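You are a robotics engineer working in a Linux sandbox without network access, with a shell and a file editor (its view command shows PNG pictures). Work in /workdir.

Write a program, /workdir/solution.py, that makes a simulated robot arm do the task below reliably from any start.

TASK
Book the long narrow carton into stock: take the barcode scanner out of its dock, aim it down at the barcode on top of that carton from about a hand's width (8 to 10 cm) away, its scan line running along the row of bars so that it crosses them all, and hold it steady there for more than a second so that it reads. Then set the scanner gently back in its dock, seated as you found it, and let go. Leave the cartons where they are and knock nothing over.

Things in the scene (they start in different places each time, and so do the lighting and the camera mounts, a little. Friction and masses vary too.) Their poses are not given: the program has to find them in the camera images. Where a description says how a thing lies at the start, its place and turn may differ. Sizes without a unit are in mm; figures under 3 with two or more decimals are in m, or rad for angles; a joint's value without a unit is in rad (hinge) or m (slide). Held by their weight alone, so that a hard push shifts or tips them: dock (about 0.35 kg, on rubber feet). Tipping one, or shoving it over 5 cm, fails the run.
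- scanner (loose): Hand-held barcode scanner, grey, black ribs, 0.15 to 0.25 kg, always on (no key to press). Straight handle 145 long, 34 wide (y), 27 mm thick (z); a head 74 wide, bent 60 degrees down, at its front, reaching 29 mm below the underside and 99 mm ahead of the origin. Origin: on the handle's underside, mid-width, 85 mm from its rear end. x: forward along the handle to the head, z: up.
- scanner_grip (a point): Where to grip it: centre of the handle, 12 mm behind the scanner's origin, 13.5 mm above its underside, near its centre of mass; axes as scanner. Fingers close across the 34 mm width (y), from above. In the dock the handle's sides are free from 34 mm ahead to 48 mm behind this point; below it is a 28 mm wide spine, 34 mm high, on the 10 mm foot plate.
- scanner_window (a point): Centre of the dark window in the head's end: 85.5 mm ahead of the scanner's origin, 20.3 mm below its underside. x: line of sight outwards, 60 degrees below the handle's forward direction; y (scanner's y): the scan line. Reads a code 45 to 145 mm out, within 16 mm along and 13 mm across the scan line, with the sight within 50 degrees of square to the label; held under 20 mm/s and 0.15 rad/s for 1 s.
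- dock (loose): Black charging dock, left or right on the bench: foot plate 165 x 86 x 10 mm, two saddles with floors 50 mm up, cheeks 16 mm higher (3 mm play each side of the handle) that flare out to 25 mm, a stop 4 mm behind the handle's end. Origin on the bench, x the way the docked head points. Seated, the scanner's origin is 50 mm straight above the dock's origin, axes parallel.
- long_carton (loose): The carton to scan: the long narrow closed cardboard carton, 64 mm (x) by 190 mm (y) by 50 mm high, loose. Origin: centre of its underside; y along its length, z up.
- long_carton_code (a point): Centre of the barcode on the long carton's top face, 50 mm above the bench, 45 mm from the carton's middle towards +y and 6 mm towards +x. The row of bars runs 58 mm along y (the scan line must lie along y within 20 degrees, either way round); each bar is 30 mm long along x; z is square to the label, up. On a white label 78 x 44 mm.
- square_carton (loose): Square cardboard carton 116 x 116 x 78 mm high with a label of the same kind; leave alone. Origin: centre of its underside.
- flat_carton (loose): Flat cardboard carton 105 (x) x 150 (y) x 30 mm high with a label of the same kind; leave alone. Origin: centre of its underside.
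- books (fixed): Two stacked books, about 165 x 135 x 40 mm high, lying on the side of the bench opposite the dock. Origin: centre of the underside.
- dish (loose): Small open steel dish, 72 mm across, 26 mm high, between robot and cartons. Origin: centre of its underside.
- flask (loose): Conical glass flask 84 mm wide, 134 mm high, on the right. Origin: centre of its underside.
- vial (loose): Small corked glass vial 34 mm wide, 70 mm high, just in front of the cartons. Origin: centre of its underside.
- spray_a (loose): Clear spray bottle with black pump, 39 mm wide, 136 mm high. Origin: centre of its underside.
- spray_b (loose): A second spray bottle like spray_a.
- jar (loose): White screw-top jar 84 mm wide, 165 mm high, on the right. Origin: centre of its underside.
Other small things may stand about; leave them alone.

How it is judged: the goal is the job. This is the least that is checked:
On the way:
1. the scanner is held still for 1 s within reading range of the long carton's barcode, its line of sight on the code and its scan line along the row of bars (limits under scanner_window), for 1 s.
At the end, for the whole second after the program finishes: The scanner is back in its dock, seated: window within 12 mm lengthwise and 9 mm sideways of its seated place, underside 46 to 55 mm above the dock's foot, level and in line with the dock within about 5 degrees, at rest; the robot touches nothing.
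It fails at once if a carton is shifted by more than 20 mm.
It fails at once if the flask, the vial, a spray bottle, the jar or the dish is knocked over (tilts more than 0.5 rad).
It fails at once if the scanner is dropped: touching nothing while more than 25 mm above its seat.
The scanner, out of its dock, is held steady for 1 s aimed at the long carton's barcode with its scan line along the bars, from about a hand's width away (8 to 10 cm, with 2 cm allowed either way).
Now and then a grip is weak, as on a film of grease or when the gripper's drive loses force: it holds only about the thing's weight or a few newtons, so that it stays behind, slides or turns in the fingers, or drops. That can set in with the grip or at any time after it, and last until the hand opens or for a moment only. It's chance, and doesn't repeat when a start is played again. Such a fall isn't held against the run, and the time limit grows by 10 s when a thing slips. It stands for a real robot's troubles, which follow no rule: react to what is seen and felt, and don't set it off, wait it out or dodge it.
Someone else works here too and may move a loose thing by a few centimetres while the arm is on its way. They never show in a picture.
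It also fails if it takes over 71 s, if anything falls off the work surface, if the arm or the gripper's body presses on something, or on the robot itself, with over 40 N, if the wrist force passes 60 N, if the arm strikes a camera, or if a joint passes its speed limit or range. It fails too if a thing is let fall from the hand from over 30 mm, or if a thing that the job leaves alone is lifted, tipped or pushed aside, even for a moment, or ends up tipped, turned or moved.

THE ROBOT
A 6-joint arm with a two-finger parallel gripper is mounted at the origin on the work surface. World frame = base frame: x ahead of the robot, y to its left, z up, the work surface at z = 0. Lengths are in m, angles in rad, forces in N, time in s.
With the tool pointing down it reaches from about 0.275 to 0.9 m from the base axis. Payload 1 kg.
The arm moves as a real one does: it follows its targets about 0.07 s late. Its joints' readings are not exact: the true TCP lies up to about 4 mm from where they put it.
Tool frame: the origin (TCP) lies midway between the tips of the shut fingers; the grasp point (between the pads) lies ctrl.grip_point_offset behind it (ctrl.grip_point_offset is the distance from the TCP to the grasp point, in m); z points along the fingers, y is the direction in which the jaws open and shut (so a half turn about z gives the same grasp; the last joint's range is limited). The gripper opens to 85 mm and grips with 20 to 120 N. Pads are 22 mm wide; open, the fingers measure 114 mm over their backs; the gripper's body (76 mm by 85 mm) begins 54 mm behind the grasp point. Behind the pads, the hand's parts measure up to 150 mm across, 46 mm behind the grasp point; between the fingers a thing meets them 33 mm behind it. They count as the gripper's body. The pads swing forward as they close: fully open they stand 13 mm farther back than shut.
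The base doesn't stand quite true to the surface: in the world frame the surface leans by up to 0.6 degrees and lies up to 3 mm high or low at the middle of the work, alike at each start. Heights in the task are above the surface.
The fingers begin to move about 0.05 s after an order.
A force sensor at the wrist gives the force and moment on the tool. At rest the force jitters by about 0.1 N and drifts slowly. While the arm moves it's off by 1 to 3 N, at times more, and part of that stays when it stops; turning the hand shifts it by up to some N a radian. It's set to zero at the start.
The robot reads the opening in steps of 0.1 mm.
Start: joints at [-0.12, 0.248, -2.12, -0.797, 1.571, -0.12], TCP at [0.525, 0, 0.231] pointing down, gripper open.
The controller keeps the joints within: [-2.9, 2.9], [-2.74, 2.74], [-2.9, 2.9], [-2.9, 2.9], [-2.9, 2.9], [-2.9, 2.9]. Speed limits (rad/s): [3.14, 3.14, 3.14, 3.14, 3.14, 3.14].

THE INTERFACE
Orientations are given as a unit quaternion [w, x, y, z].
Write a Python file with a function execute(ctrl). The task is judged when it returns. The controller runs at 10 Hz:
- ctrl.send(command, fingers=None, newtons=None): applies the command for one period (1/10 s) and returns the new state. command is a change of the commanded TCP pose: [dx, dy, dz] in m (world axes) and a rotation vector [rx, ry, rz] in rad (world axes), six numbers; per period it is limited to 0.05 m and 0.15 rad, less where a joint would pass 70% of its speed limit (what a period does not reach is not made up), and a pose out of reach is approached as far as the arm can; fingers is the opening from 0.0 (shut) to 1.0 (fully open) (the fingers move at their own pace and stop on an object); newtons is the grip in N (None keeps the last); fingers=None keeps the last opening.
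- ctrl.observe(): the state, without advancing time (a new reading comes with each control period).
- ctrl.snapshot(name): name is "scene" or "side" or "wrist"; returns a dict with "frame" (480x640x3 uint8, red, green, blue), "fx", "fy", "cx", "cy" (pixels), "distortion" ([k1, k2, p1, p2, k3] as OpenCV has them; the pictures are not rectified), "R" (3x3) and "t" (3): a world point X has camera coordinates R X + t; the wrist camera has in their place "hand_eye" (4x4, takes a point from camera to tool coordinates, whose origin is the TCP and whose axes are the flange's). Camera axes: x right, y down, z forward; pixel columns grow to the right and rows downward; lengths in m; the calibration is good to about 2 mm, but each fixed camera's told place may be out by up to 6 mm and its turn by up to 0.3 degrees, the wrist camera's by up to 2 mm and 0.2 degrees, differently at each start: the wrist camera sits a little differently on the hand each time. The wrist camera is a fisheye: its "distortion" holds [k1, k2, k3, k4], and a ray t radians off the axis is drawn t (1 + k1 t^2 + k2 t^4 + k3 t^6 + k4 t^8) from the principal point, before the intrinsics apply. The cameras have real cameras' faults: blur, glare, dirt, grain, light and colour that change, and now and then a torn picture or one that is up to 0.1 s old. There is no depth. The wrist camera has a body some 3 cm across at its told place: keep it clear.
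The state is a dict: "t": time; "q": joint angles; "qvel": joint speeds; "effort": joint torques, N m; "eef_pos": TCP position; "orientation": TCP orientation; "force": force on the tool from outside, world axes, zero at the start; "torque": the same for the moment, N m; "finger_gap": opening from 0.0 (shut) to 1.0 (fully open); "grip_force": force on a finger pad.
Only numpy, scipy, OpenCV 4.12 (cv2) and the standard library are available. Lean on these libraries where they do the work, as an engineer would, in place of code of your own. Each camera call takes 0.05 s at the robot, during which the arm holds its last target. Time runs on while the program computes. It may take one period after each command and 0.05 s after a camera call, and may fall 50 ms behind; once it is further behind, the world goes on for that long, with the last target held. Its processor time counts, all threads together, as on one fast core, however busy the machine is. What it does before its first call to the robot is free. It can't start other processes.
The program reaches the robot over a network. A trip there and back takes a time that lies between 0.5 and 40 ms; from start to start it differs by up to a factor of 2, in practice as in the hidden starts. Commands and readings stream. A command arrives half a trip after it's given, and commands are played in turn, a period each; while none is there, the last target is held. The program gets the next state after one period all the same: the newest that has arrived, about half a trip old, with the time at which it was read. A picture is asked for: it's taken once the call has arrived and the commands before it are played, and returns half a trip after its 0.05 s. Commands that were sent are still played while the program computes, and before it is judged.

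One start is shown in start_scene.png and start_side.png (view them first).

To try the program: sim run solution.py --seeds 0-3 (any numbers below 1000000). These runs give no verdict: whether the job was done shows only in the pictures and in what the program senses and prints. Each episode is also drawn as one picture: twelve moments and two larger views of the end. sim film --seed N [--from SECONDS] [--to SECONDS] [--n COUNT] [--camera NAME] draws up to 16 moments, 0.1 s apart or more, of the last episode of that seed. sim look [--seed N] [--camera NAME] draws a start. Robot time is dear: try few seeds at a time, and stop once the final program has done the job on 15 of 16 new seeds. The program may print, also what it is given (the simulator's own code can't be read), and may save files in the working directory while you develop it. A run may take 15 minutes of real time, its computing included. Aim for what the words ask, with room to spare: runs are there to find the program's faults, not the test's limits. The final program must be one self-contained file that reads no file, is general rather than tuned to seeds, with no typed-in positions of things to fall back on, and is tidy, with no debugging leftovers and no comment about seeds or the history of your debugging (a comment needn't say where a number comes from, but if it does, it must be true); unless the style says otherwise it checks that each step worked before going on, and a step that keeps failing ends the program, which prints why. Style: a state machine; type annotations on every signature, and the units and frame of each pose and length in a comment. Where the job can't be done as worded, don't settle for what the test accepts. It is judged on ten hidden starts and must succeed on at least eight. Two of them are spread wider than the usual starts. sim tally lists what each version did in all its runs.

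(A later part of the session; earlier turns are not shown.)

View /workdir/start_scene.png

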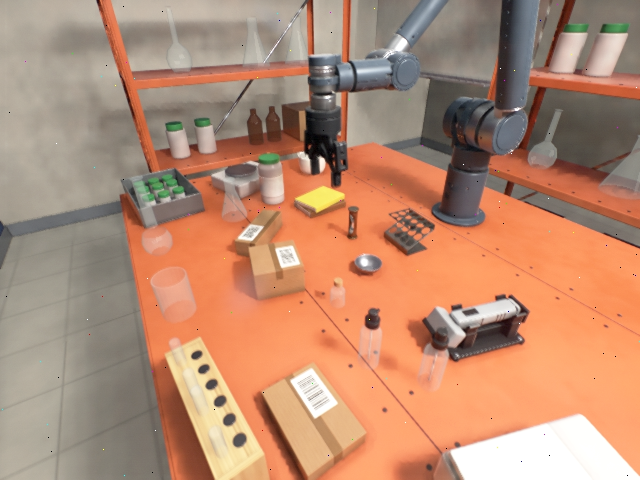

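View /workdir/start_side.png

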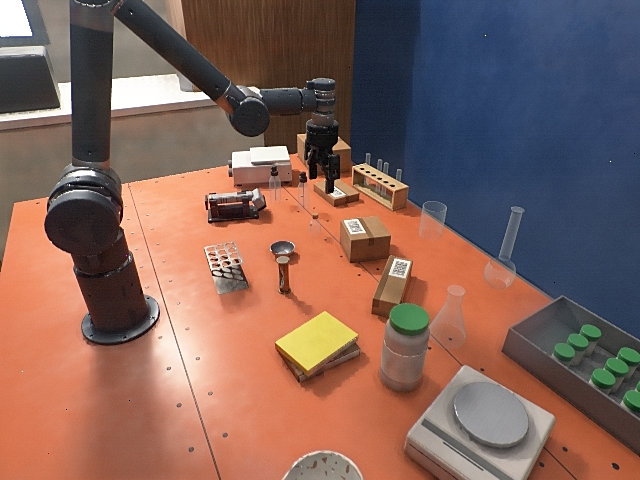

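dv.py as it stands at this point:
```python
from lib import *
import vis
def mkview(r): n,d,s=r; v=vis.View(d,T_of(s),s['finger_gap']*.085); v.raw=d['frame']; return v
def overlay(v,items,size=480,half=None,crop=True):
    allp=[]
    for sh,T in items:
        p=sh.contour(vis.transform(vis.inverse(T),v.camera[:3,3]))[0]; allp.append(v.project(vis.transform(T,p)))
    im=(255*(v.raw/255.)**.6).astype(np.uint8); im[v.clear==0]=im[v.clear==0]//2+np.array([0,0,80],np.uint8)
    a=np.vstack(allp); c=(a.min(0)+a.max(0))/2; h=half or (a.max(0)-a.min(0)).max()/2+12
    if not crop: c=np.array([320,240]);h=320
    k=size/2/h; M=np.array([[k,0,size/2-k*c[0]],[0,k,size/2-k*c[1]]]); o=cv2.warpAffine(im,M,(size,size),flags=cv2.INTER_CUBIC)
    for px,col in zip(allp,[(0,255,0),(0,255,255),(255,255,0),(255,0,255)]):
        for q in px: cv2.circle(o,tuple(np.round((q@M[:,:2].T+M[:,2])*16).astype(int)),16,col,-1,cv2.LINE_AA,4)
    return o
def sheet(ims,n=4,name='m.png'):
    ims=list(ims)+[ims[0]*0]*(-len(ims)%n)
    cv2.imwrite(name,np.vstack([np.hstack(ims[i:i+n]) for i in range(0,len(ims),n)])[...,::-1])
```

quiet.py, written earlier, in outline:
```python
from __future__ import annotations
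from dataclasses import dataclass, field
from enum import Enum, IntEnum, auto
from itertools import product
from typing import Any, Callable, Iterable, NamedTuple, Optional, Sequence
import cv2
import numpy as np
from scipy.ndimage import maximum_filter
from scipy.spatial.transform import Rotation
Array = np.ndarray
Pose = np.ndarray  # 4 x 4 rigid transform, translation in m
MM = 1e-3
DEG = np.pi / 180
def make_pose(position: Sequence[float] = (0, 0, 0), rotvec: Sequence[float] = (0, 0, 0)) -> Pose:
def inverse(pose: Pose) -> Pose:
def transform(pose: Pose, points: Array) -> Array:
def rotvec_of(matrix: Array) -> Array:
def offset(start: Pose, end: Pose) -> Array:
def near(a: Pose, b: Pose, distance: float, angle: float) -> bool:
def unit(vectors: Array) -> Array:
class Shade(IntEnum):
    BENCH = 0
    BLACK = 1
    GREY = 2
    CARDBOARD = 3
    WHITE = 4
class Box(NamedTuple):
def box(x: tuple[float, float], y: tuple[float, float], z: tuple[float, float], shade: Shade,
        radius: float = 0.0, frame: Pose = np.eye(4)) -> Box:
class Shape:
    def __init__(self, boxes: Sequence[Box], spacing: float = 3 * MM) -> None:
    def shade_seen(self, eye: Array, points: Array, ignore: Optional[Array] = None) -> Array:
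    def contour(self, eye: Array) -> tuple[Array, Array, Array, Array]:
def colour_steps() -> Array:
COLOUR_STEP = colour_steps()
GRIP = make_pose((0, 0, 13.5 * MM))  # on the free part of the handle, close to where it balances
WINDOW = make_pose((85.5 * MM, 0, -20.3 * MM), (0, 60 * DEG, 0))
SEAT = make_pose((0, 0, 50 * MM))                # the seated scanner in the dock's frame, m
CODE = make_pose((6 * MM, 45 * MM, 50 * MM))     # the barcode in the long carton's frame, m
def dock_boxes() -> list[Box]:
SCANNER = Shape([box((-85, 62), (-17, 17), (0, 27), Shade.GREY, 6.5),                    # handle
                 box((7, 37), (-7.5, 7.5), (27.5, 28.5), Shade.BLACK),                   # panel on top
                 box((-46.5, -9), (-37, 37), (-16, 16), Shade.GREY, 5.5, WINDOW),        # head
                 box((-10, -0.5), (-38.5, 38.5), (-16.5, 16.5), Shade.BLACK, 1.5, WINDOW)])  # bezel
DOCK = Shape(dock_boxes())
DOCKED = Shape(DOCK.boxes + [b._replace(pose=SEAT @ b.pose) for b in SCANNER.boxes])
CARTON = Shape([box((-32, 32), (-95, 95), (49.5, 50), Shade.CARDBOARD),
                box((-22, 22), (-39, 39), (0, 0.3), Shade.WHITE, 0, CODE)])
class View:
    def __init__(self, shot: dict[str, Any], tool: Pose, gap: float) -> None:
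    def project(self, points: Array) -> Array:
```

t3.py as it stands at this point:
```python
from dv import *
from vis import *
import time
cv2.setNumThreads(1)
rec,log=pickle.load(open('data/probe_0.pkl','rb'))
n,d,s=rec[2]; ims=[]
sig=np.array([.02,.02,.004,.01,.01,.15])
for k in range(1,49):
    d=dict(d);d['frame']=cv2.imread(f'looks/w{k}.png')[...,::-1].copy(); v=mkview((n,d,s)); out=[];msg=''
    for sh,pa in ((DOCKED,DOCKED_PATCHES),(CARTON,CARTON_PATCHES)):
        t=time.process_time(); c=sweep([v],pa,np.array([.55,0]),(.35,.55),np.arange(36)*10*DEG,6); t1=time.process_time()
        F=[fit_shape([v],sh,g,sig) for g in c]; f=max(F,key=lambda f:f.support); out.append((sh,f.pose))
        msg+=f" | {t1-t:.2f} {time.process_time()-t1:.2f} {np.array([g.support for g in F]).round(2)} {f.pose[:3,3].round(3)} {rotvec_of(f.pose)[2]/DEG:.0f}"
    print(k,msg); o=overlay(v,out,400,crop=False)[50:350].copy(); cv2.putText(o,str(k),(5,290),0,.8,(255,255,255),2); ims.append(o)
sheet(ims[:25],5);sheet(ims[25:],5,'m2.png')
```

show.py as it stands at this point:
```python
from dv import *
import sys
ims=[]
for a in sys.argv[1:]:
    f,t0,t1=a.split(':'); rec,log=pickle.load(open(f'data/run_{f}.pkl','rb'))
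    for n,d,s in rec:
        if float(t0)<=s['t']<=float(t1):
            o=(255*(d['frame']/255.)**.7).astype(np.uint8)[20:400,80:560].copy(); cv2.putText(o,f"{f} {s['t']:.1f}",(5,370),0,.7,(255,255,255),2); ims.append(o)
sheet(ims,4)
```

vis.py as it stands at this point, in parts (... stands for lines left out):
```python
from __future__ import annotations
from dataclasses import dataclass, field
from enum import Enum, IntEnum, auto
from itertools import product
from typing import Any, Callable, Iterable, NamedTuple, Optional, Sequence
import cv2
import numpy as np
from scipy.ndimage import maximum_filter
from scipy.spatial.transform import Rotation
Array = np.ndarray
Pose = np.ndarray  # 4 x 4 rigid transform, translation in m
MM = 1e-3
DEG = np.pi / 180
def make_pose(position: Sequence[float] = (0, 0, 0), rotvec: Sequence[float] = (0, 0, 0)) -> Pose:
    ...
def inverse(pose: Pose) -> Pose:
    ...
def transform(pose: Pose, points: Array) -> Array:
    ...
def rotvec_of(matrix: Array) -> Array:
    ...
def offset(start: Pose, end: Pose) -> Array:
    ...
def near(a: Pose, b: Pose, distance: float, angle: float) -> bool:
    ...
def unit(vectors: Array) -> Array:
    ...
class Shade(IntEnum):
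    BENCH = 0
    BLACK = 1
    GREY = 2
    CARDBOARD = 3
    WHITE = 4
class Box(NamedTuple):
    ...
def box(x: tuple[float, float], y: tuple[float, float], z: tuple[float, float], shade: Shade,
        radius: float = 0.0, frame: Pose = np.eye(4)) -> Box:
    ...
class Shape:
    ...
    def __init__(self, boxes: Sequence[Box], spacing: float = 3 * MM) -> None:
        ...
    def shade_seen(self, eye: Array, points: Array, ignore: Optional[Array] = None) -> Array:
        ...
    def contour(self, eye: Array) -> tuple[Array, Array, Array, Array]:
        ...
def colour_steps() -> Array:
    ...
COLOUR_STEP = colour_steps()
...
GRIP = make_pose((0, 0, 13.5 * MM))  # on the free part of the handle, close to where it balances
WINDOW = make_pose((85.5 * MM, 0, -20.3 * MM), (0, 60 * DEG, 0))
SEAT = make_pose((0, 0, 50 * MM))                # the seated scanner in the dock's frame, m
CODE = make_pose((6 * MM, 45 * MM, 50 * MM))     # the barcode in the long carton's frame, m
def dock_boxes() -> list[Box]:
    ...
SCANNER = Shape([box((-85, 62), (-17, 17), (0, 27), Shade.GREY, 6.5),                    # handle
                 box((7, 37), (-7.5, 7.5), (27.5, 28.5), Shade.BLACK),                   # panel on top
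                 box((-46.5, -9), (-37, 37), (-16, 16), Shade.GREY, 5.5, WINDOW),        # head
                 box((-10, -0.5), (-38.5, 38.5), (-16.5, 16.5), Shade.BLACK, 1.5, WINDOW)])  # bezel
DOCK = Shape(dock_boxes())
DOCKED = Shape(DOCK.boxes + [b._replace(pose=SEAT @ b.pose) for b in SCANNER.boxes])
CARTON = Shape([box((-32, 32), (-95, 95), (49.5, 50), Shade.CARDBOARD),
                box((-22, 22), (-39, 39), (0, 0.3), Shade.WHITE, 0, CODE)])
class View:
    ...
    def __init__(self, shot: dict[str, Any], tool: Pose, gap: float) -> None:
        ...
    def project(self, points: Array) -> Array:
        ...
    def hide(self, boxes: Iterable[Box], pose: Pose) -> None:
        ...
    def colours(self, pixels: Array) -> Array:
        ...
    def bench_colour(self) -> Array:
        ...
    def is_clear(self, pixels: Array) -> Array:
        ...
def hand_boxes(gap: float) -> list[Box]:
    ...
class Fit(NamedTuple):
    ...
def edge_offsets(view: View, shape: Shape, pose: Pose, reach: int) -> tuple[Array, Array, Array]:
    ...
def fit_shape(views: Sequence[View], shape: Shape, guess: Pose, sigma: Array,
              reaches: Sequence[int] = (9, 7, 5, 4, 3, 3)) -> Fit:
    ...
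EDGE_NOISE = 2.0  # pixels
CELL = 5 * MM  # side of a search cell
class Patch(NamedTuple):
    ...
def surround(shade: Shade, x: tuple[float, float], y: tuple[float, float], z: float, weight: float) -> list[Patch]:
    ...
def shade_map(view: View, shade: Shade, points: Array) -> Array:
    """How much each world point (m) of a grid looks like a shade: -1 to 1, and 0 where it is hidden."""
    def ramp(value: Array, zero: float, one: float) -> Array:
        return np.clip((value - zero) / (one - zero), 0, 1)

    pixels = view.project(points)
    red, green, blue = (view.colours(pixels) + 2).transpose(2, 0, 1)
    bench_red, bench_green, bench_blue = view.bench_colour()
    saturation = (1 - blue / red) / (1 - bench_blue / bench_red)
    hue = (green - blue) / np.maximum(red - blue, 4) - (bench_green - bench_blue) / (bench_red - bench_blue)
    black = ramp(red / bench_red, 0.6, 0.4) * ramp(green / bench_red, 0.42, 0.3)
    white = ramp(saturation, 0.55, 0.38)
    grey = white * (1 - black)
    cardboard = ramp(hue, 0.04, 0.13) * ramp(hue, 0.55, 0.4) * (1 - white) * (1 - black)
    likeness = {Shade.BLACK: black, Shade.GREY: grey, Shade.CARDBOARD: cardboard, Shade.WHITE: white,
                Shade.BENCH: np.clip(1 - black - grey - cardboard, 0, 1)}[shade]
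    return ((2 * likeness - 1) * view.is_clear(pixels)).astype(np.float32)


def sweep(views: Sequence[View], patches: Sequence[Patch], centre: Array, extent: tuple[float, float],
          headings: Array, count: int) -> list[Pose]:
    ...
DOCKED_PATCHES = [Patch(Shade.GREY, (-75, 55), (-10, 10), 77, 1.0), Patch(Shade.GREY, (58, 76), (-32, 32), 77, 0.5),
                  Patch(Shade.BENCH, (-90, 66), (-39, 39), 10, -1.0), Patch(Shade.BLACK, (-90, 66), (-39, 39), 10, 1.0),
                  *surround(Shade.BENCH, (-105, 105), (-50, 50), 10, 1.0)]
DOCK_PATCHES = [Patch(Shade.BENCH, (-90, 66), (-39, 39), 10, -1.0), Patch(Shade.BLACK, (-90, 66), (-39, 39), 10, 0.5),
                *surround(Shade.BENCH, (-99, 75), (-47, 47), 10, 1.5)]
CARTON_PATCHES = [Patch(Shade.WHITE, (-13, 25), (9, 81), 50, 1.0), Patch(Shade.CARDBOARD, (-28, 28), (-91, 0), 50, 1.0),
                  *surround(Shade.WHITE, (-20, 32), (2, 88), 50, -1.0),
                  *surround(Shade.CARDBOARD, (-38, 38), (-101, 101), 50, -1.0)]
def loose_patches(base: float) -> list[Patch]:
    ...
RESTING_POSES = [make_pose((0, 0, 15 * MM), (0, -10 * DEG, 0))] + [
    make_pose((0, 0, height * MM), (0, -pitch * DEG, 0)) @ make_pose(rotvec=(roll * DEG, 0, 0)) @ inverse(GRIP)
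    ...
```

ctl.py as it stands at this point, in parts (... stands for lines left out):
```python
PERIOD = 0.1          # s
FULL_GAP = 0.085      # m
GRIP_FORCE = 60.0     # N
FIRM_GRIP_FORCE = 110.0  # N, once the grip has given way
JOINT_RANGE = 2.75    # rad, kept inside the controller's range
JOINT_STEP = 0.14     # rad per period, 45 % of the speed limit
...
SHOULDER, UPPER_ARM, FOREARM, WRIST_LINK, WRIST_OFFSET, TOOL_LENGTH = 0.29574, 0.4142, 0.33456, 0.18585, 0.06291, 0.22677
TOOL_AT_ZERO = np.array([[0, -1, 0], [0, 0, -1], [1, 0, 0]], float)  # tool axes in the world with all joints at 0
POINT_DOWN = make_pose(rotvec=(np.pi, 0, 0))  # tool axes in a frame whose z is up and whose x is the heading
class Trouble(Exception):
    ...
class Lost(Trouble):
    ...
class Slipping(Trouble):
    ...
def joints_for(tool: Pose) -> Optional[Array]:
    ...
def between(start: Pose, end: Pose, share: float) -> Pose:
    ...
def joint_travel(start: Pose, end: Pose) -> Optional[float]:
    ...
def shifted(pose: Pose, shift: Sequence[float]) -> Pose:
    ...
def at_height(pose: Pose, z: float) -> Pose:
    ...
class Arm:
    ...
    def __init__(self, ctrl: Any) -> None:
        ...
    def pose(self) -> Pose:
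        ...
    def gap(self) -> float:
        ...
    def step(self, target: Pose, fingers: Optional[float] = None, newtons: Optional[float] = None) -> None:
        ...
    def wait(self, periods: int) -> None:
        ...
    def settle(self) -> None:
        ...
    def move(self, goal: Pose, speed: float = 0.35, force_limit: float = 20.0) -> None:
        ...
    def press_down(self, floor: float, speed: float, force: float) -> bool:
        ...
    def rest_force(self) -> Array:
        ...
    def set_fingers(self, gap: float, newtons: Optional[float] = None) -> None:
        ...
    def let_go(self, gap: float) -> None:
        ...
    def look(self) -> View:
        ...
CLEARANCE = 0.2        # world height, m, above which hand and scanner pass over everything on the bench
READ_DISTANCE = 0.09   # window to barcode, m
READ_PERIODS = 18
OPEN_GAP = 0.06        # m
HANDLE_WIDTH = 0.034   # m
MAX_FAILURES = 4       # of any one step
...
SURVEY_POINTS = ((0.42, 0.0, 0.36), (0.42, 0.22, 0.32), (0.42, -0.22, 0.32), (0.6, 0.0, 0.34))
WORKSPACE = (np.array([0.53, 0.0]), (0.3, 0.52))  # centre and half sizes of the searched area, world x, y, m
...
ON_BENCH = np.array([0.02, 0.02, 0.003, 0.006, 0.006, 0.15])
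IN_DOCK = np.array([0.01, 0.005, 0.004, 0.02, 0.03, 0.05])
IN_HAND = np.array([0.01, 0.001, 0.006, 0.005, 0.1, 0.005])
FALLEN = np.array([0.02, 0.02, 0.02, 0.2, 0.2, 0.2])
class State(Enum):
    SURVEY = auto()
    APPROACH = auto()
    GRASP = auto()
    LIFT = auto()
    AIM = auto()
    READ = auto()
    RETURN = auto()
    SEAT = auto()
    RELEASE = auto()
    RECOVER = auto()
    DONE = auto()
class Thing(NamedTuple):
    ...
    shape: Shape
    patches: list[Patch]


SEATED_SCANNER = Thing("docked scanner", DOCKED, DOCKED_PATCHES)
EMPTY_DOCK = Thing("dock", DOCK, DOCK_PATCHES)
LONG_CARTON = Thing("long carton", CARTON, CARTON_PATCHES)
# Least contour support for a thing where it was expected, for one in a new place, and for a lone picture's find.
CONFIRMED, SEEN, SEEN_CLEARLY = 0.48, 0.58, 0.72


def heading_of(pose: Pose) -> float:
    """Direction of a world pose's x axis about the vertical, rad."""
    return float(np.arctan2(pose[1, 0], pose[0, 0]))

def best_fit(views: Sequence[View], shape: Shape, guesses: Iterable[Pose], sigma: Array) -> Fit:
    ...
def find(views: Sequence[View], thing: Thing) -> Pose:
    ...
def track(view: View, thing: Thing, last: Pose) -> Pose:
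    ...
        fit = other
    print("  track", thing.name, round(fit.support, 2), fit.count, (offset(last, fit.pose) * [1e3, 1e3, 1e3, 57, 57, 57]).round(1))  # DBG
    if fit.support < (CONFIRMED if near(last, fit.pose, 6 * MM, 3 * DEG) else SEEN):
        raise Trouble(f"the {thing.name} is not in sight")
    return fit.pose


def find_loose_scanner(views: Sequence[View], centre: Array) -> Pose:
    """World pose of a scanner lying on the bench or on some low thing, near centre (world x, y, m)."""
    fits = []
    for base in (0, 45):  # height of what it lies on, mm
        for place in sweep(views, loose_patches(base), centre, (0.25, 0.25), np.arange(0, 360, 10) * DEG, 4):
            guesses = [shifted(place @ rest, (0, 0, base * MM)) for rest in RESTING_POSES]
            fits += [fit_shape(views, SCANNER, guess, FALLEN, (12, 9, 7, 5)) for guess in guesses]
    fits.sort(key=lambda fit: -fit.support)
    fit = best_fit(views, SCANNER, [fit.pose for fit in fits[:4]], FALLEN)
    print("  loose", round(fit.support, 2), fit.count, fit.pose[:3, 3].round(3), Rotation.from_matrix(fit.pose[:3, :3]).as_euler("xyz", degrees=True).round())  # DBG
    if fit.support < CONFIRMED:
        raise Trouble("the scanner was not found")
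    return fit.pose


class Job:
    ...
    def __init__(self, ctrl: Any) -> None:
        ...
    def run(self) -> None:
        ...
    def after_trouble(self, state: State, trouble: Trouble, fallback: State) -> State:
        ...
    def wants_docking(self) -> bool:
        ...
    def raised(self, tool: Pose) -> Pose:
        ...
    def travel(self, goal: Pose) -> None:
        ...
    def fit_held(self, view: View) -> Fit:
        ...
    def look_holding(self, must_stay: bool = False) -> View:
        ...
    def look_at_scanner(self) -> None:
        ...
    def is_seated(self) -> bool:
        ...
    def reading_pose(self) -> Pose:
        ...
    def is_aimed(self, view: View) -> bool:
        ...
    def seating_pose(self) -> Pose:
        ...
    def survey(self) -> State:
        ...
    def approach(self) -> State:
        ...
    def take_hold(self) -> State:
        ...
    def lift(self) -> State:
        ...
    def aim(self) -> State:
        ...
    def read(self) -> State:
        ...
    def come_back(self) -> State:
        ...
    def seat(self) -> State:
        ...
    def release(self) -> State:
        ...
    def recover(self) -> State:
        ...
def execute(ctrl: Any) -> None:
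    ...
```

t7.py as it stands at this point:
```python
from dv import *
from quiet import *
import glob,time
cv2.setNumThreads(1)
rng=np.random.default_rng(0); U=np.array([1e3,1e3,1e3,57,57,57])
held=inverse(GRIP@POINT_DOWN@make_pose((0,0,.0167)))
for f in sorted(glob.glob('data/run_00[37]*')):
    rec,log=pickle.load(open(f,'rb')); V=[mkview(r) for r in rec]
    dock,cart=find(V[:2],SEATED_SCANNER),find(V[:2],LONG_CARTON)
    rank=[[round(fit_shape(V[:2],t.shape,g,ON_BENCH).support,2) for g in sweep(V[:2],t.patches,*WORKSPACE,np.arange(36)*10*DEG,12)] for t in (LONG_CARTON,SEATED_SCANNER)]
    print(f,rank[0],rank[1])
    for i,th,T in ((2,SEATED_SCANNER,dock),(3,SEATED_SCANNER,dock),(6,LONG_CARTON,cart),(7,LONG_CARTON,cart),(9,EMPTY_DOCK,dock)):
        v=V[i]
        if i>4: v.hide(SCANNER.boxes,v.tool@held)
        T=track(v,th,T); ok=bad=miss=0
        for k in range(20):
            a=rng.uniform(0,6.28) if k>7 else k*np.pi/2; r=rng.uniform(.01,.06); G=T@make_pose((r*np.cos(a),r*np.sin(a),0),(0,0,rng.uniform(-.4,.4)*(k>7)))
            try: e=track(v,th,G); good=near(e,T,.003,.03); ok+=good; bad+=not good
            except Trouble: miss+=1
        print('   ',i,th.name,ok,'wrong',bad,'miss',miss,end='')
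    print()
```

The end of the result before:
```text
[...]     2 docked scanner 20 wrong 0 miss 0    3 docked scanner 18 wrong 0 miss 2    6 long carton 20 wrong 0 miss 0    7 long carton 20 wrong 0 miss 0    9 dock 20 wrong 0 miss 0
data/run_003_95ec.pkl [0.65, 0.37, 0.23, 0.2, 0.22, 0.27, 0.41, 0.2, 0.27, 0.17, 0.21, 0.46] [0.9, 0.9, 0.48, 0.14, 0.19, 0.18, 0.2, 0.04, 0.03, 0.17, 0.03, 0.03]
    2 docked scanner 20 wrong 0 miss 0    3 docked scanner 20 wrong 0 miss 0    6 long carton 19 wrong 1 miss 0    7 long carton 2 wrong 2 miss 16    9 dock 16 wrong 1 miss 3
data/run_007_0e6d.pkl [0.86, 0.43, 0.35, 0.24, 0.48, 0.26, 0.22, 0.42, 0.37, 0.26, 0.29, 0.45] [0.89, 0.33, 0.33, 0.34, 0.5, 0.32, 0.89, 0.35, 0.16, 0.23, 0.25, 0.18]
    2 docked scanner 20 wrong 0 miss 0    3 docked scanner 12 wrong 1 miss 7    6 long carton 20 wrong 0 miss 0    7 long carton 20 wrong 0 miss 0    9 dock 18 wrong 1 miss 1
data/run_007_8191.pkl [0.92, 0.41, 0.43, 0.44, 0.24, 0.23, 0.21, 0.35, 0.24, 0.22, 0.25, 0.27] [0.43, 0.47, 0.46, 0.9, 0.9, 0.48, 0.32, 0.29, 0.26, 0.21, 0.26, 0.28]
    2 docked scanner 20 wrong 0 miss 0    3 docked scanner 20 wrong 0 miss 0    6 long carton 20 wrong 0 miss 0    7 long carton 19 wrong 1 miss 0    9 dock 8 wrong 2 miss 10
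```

```bash
cd /workdir; cat > t8.py <<'E'
from dv import *
from quiet import *
held=inverse(GRIP@POINT_DOWN@make_pose((0,0,.0167))); ims=[]
for f,i,th,z in (('007_8191',9,EMPTY_DOCK,.01),('003_95ec',9,EMPTY_DOCK,.01),('003_95ec',7,LONG_CARTON,.05),('007_0e6d',3,SEATED_SCANNER,.077),('003_94e0',1,LONG_CARTON,.05),('003_9005',1,SEATED_SCANNER,.01)):
    rec,log=pickle.load(open(f'data/run_{f}.pkl','rb')); V=[mkview(r) for r in rec]
    T=find(V[:2],LONG_CARTON if th is LONG_CARTON else SEATED_SCANNER); v=V[i]
    if i>4: v.hide(SCANNER.boxes,v.tool@held)
    x,y=np.meshgrid(T[0,3]-np.arange(-160,160)*.001,T[1,3]-np.arange(-160,160)*.001,indexing='ij'); P=np.dstack([x,y,0*x+z])
    g=lambda m:np.repeat(np.clip(m*127+127,0,255).astype(np.uint8)[...,None],3,2)
    print(v.bench_colour()); ims+=[np.clip(v.colours(v.project(P)),0,255).astype(np.uint8)]+[g(shade_map(v,s,P)) for s in Shade]
sheet(ims,6)
E
python3 t8.py
```

View /workdir/m.png

```text
[129.4612  63.8646  36.3097]
[254.066  160.0774 112.8953]
[256.0646 168.7051 117.7927]
[223.1354 115.7476  78.1113]
[189.9646 103.765   72.9856]
[201.8353 102.9122  70.2445]
```

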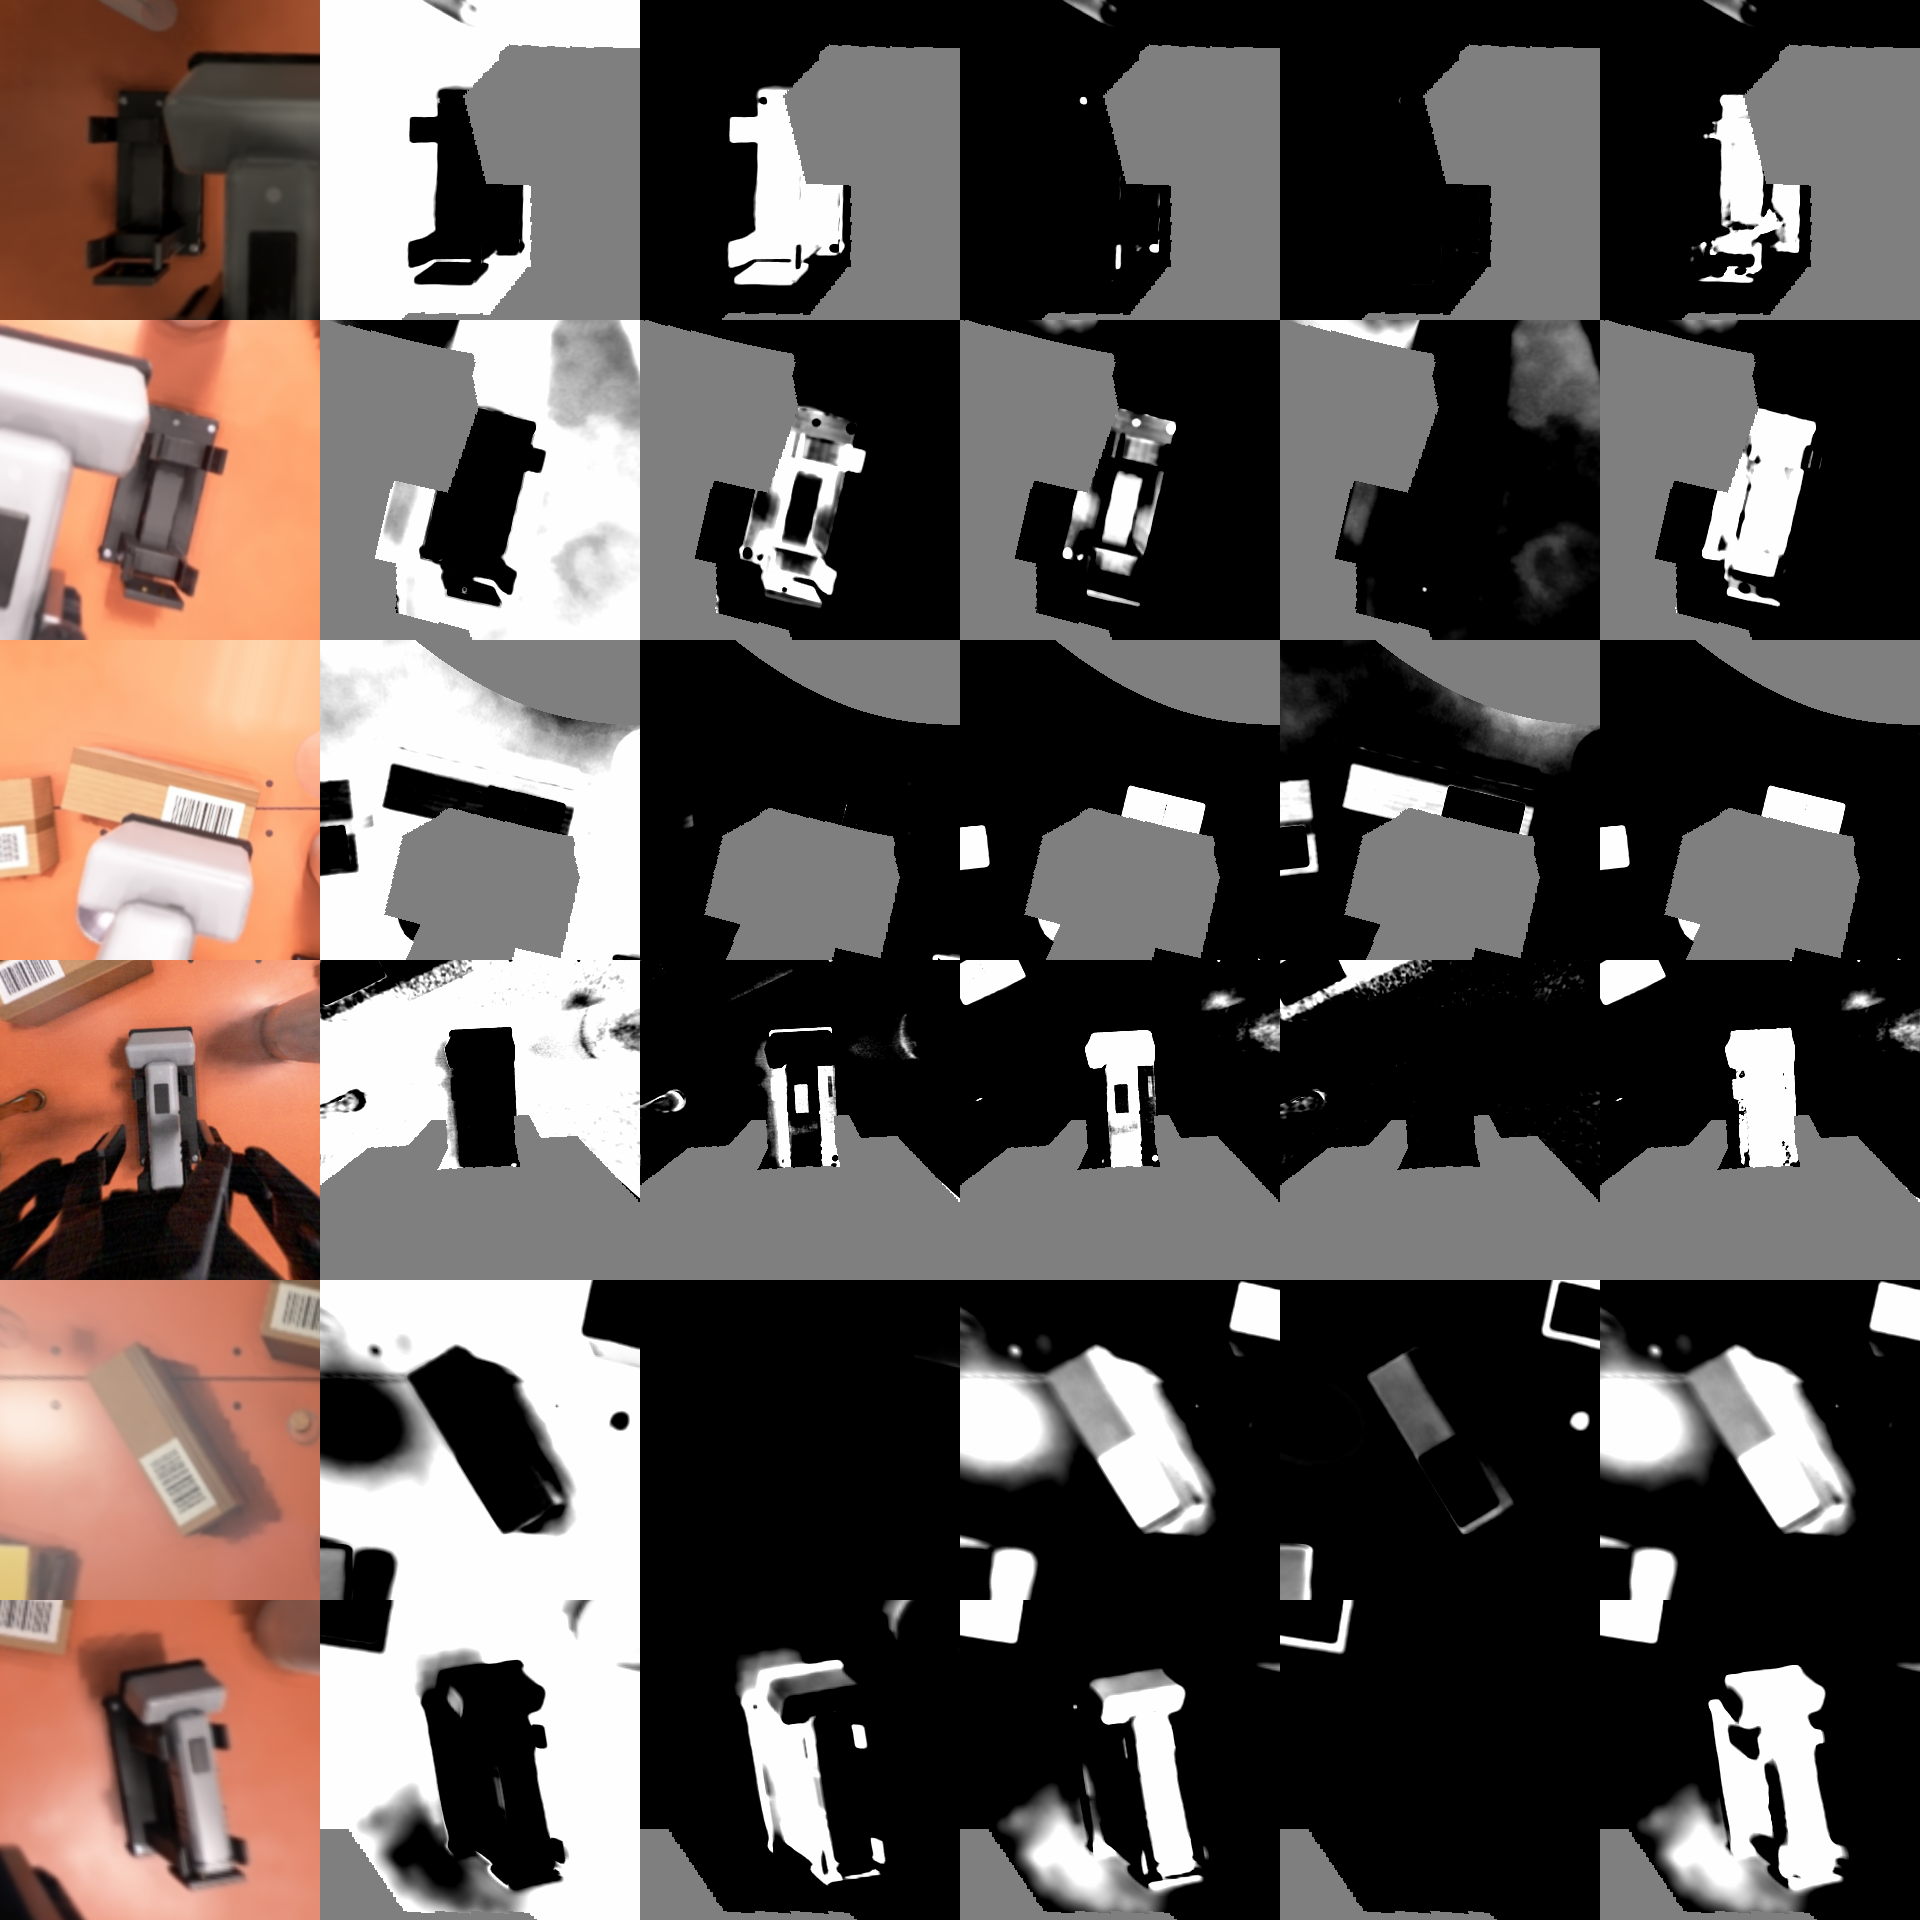

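```bash
cd /workdir; python3 - <<'E'
s=open('vis.py').read()
a=s.index("    white = ramp("); b=s.index("    return ((2 * likeness")
s=s[:a]+'''    white = ramp(saturation, 0.65, 0.2)
    grey = ramp(saturation, 0.55, 0.38) * (1 - black)
    cardboard = ramp(hue, 0.03, 0.12) * ramp(hue, 0.55, 0.4) * ramp(saturation, 0.25, 0.45) * (1 - black)
    likeness = {Shade.BLACK: black, Shade.GREY: grey, Shade.CARDBOARD: cardboard, Shade.WHITE: white,
                Shade.BENCH: np.clip(1 - black - grey - cardboard, 0, 1)}[shade]
'''+s[b:]
open('vis.py','w').write(s)
s=open('ctl.py').read()
i=s.index('def find(');j=s.index('def find_loose')
s=s[:i]+'''def search(views: Sequence[View], thing: Thing, guesses: Sequence[Pose]) -> Fit:
    """Best fit from coarse world poses (best first); unless it is a sure one, also from around the first few."""
    fit = best_fit(views, thing.shape, guesses, ON_BENCH)
    if fit.support >= SURE:
        return fit
    around = [guess @ make_pose((x * MM, y * MM, 0)) for guess in guesses[:2]
              for x, y in product((-14, 0, 14), repeat=2) if x or y]
    return best_fit(views, thing.shape, [fit.pose] + around, ON_BENCH)


def find(views: Sequence[View], thing: Thing) -> Pose:
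    """World pose of a thing anywhere in the workspace, from all views together or else from one of them."""
    for some in [views] + [[view] for view in reversed(views) if len(views) > 1]:
        fit = search(some, thing, sweep(some, thing.patches, *WORKSPACE, np.arange(0, 360, 10) * DEG, 14))
        print("  find", thing.name, round(fit.support, 2), fit.count, offset(np.eye(4), fit.pose).round(3).tolist())  # DBG
        if fit.support >= (SEEN if len(some) > 1 else SEEN_CLEARLY):
            return fit.pose
    raise Trouble(f"the {thing.name} was not found")


def track(view: View, thing: Thing, last: Pose) -> Pose:
    """World pose of a thing last seen at a world pose, even if it has been pushed aside since."""
    fit = fit_shape([view], thing.shape, last, ON_BENCH)
    if fit.support < SURE:
        headings = heading_of(last) + np.arange(-42, 43, 6) * DEG
        guesses = sweep([view], thing.patches, last[:2, 3], (0.08, 0.08), headings, 6)
        other = search([view], thing, [at_height(guess, last[2, 3]) for guess in guesses])
        if other.support > fit.support + 0.05:
            fit = other
    print("  track", thing.name, round(fit.support, 2), fit.count, (offset(last, fit.pose) * [1e3, 1e3, 1e3, 57, 57, 57]).round(1))  # DBG
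    if fit.support < (CONFIRMED if near(last, fit.pose, 6 * MM, 3 * DEG) else SEEN):
        raise Trouble(f"the {thing.name} is not in sight")
    return fit.pose


'''+s[j:]
s=s.replace('''# Least contour support for a thing where it was expected, for one in a new place, and for a lone picture's find.
CONFIRMED, SEEN, SEEN_CLEARLY = 0.48, 0.58, 0.72''','''# Contour support that is enough ...
CONFIRMED = 0.48     # for a thing where it was expected
SEEN = 0.58          # for a thing in a new place
SEEN_CLEARLY = 0.68  # for a thing found anywhere from a single picture
SURE = 0.82          # to look no further''')
open('ctl.py','w').write(s)
E
cat vis.py ctl.py > full.py; cat full.py rec.py > dev.py; grep -v '# DBG' full.py > quiet.py; sed -i 's/near(e,T,.003,.03)/near(e,T,.004,.04)/' t7.py; python3 t7.py; python3 t3.py | cut -d'|' -f1,3 | cut -c1-50
```

```text
data/run_003_3de5.pkl [0.86, 0.43, 0.22, 0.26, 0.24, 0.3, 0.34, 0.49, 0.34, 0.21, 0.45, 0.21] [0.42, 0.47, 0.47, 0.49, 0.87, 0.49, 0.87, 0.2, 0.21, 0.23, 0.2, 0.11]
    2 docked scanner 20 wrong 0 miss 0    3 docked scanner 20 wrong 0 miss 0    6 long carton 20 wrong 0 miss 0    7 long carton 20 wrong 0 miss 0    9 dock 20 wrong 0 miss 0
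data/run_003_9005.pkl [0.89, 0.44, 0.4, 0.44, 0.24, 0.25, 0.21, 0.23, 0.43, 0.25, 0.24, 0.2] [0.35, 0.32, 0.37, 0.87, 0.43, 0.87, 0.19, 0.12, 0.16, 0.18, 0.18, 0.25]
    2 docked scanner 20 wrong 0 miss 0    3 docked scanner 20 wrong 0 miss 0    6 long carton 20 wrong 0 miss 0    7 long carton 20 wrong 0 miss 0    9 dock 20 wrong 0 miss 0
data/run_003_94e0.pkl [0.77, 0.4, 0.23, 0.32, 0.35, 0.39, 0.32, 0.2, 0.32, 0.18, 0.21, 0.32] [0.91, 0.91, 0.45, 0.16, 0.15, 0.34, 0.16, 0.23, 0.19, 0.22, 0.15, 0.26]
    2 docked scanner 20 wrong 0 miss 0    3 docked scanner 20 wrong 0 miss 0    6 long carton 20 wrong 0 miss 0    7 long carton 20 wrong 0 miss 0    9 dock 20 wrong 0 miss 0
data/run_003_95ec.pkl [0.65, 0.37, 0.2, 0.23, 0.27, 0.22, 0.2, 0.41, 0.23, 0.27, 0.24, 0.22] [0.9, 0.9, 0.48, 0.14, 0.19, 0.18, 0.04, 0.2, 0.17, 0.03, 0.03, 0.03]
    2 docked scanner 20 wrong 0 miss 0    3 docked scanner 20 wrong 0 miss 0    6 long carton 19 wrong 1 miss 0    7 long carton 3 wrong 17 miss 0    9 dock 20 wrong 0 miss 0
data/run_007_0e6d.pkl [0.86, 0.43, 0.24, 0.26, 0.48, 0.22, 0.42, 0.42, 0.35, 0.26, 0.37, 0.29] [0.89, 0.37, 0.33, 0.34, 0.5, 0.32, 0.89, 0.35, 0.16, 0.25, 0.23, 0.18]
    2 docked scanner 20 wrong 0 miss 0    3 docked scanner 20 wrong 0 miss 0    6 long carton 20 wrong 0 miss 0    7 long carton 20 wrong 0 miss 0    9 dock 20 wrong 0 miss 0
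data/run_007_8191.pkl [0.92, 0.41, 0.43, 0.44, 0.24, 0.23, 0.35, 0.21, 0.24, 0.22, 0.25, 0.27] [0.43, 0.47, 0.46, 0.9, 0.9, 0.48, 0.32, 0.29, 0.26, 0.21, 0.18, 0.26]
    2 docked scanner 20 wrong 0 miss 0    3 docked scanner 20 wrong 0 miss 0    6 long carton 20 wrong 0 miss 0    7 long carton 20 wrong 0 miss 0    9 dock 14 wrong 1 miss 5
1  | 0.07 0.03 [0.93 0.47 0.36 0.39 0.33 0.53] [0.
2  | 0.07 0.03 [0.86 0.38 0.51 0.23 0.29 0.31] [ 0
3  | 0.07 0.03 [0.98 0.43 0.31 0.22 0.22 0.22] [ 0
4  | 0.07 0.03 [0.8  0.38 0.18 0.24 0.61 0.37] [ 0
5  | 0.07 0.03 [0.94 0.41 0.39 0.42 0.21 0.18] [ 0
6  | 0.07 0.03 [0.92 0.4  0.45 0.19 0.27 0.42] [0.
7  | 0.07 0.03 [0.87 0.44 0.21 0.2  0.3  0.18] [ 0
8  | 0.07 0.03 [0.86 0.52 0.53 0.41 0.21 0.38] [0.
9  | 0.06 0.03 [0.92 0.44 0.24 0.33 0.22 0.55] [0.
10  | 0.06 0.03 [0.8  0.36 0.16 0.43 0.21 0.18] [0
11  | 0.06 0.03 [0.81 0.41 0.21 0.21 0.22 0.28] [ 
12  | 0.07 0.03 [0.92 0.55 0.57 0.22 0.44 0.37] [ 
13  | 0.07 0.03 [0.91 0.43 0.22 0.33 0.18 0.44] [ 
14  | 0.06 0.03 [0.92 0.43 0.29 0.45 0.22 0.26] [ 
15  | 0.06 0.03 [0.93 0.93 0.28 0.48 0.41 0.28] [0
16  | 0.07 0.03 [0.95 0.41 0.23 0.26 0.36 0.3 ] [ 
17  | 0.06 0.03 [0.92 0.45 0.38 0.21 0.3  0.33] [ 
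18  | 0.07 0.03 [0.96 0.43 0.25 0.39 0.34 0.37] [0
19  | 0.07 0.03 [0.98 0.41 0.21 0.25 0.31 0.25] [0
20  | 0.06 0.03 [0.89 0.4  0.34 0.21 0.31 0.24] [0
21  | 0.06 0.03 [0.85 0.42 0.25 0.21 0.32 0.35] [0
22  | 0.06 0.03 [0.96 0.39 0.28 0.18 0.26 0.29] [ 
23  | 0.06 0.03 [0.65 0.35 0.19 0.2  0.36 0.16] [ 
24  | 0.06 0.03 [0.9  0.9  0.26 0.32 0.22 0.36] [ 
25  | 0.06 0.03 [0.91 0.49 0.35 0.28 0.24 0.44] [ 
26  | 0.07 0.03 [0.89 0.4  0.26 0.26 0.22 0.21] [0
27  | 0.07 0.03 [0.86 0.37 0.25 0.19 0.21 0.39] [ 
28  | 0.07 0.03 [0.85 0.35 0.29 0.39 0.25 0.3 ] [0
29  | 0.07 0.03 [0.91 0.32 0.34 0.32 0.26 0.45] [0
30  | 0.07 0.03 [0.88 0.43 0.39 0.19 0.5  0.25] [ 
31  | 0.07 0.03 [0.93 0.45 0.38 0.41 0.21 0.33] [ 
32  | 0.07 0.03 [0.85 0.4  0.44 0.29 0.53 0.26] [ 
33  | 0.07 0.03 [0.94 0.45 0.23 0.3  0.59 0.5 ] [ 
34  | 0.07 0.03 [0.91 0.27 0.37 0.35 0.33 0.18] [0
35  | 0.07 0.03 [0.89 0.39 0.16 0.17 0.36 0.35] [0
36  | 0.07 0.03 [0.91 0.48 0.2  0.42 0.32 0.21] [0
37  | 0.07 0.03 [0.92 0.51 0.16 0.19 0.27 0.37] [0
38  | 0.07 0.03 [0.94 0.41 0.31 0.21 0.43 0.26] [ 
39  | 0.07 0.03 [0.98 0.41 0.37 0.24 0.26 0.28] [0
40  | 0.06 0.03 [0.91 0.41 0.38 0.27 0.3  0.35] [ 
41  | 0.06 0.03 [0.91 0.46 0.25 0.44 0.42 0.35] [ 
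42  | 0.06 0.03 [0.94 0.39 0.3  0.33 0.39 0.24] [0
43  | 0.06 0.03 [0.91 0.46 0.25 0.19 0.32 0.39] [ 
44  | 0.07 0.03 [0.88 0.43 0.22 0.24 0.37 0.28] [ 
45  | 0.07 0.03 [0.84 0.41 0.47 0.17 0.25 0.37] [ 
46  | 0.07 0.03 [0.91 0.43 0.31 0.36 0.17 0.18] [0
47  | 0.07 0.03 [0.86 0.43 0.16 0.24 0.26 0.24] [ 
48  | 0.07 0.03 [0.87 0.87 0.32 0.23 0.45 0.46] [
```

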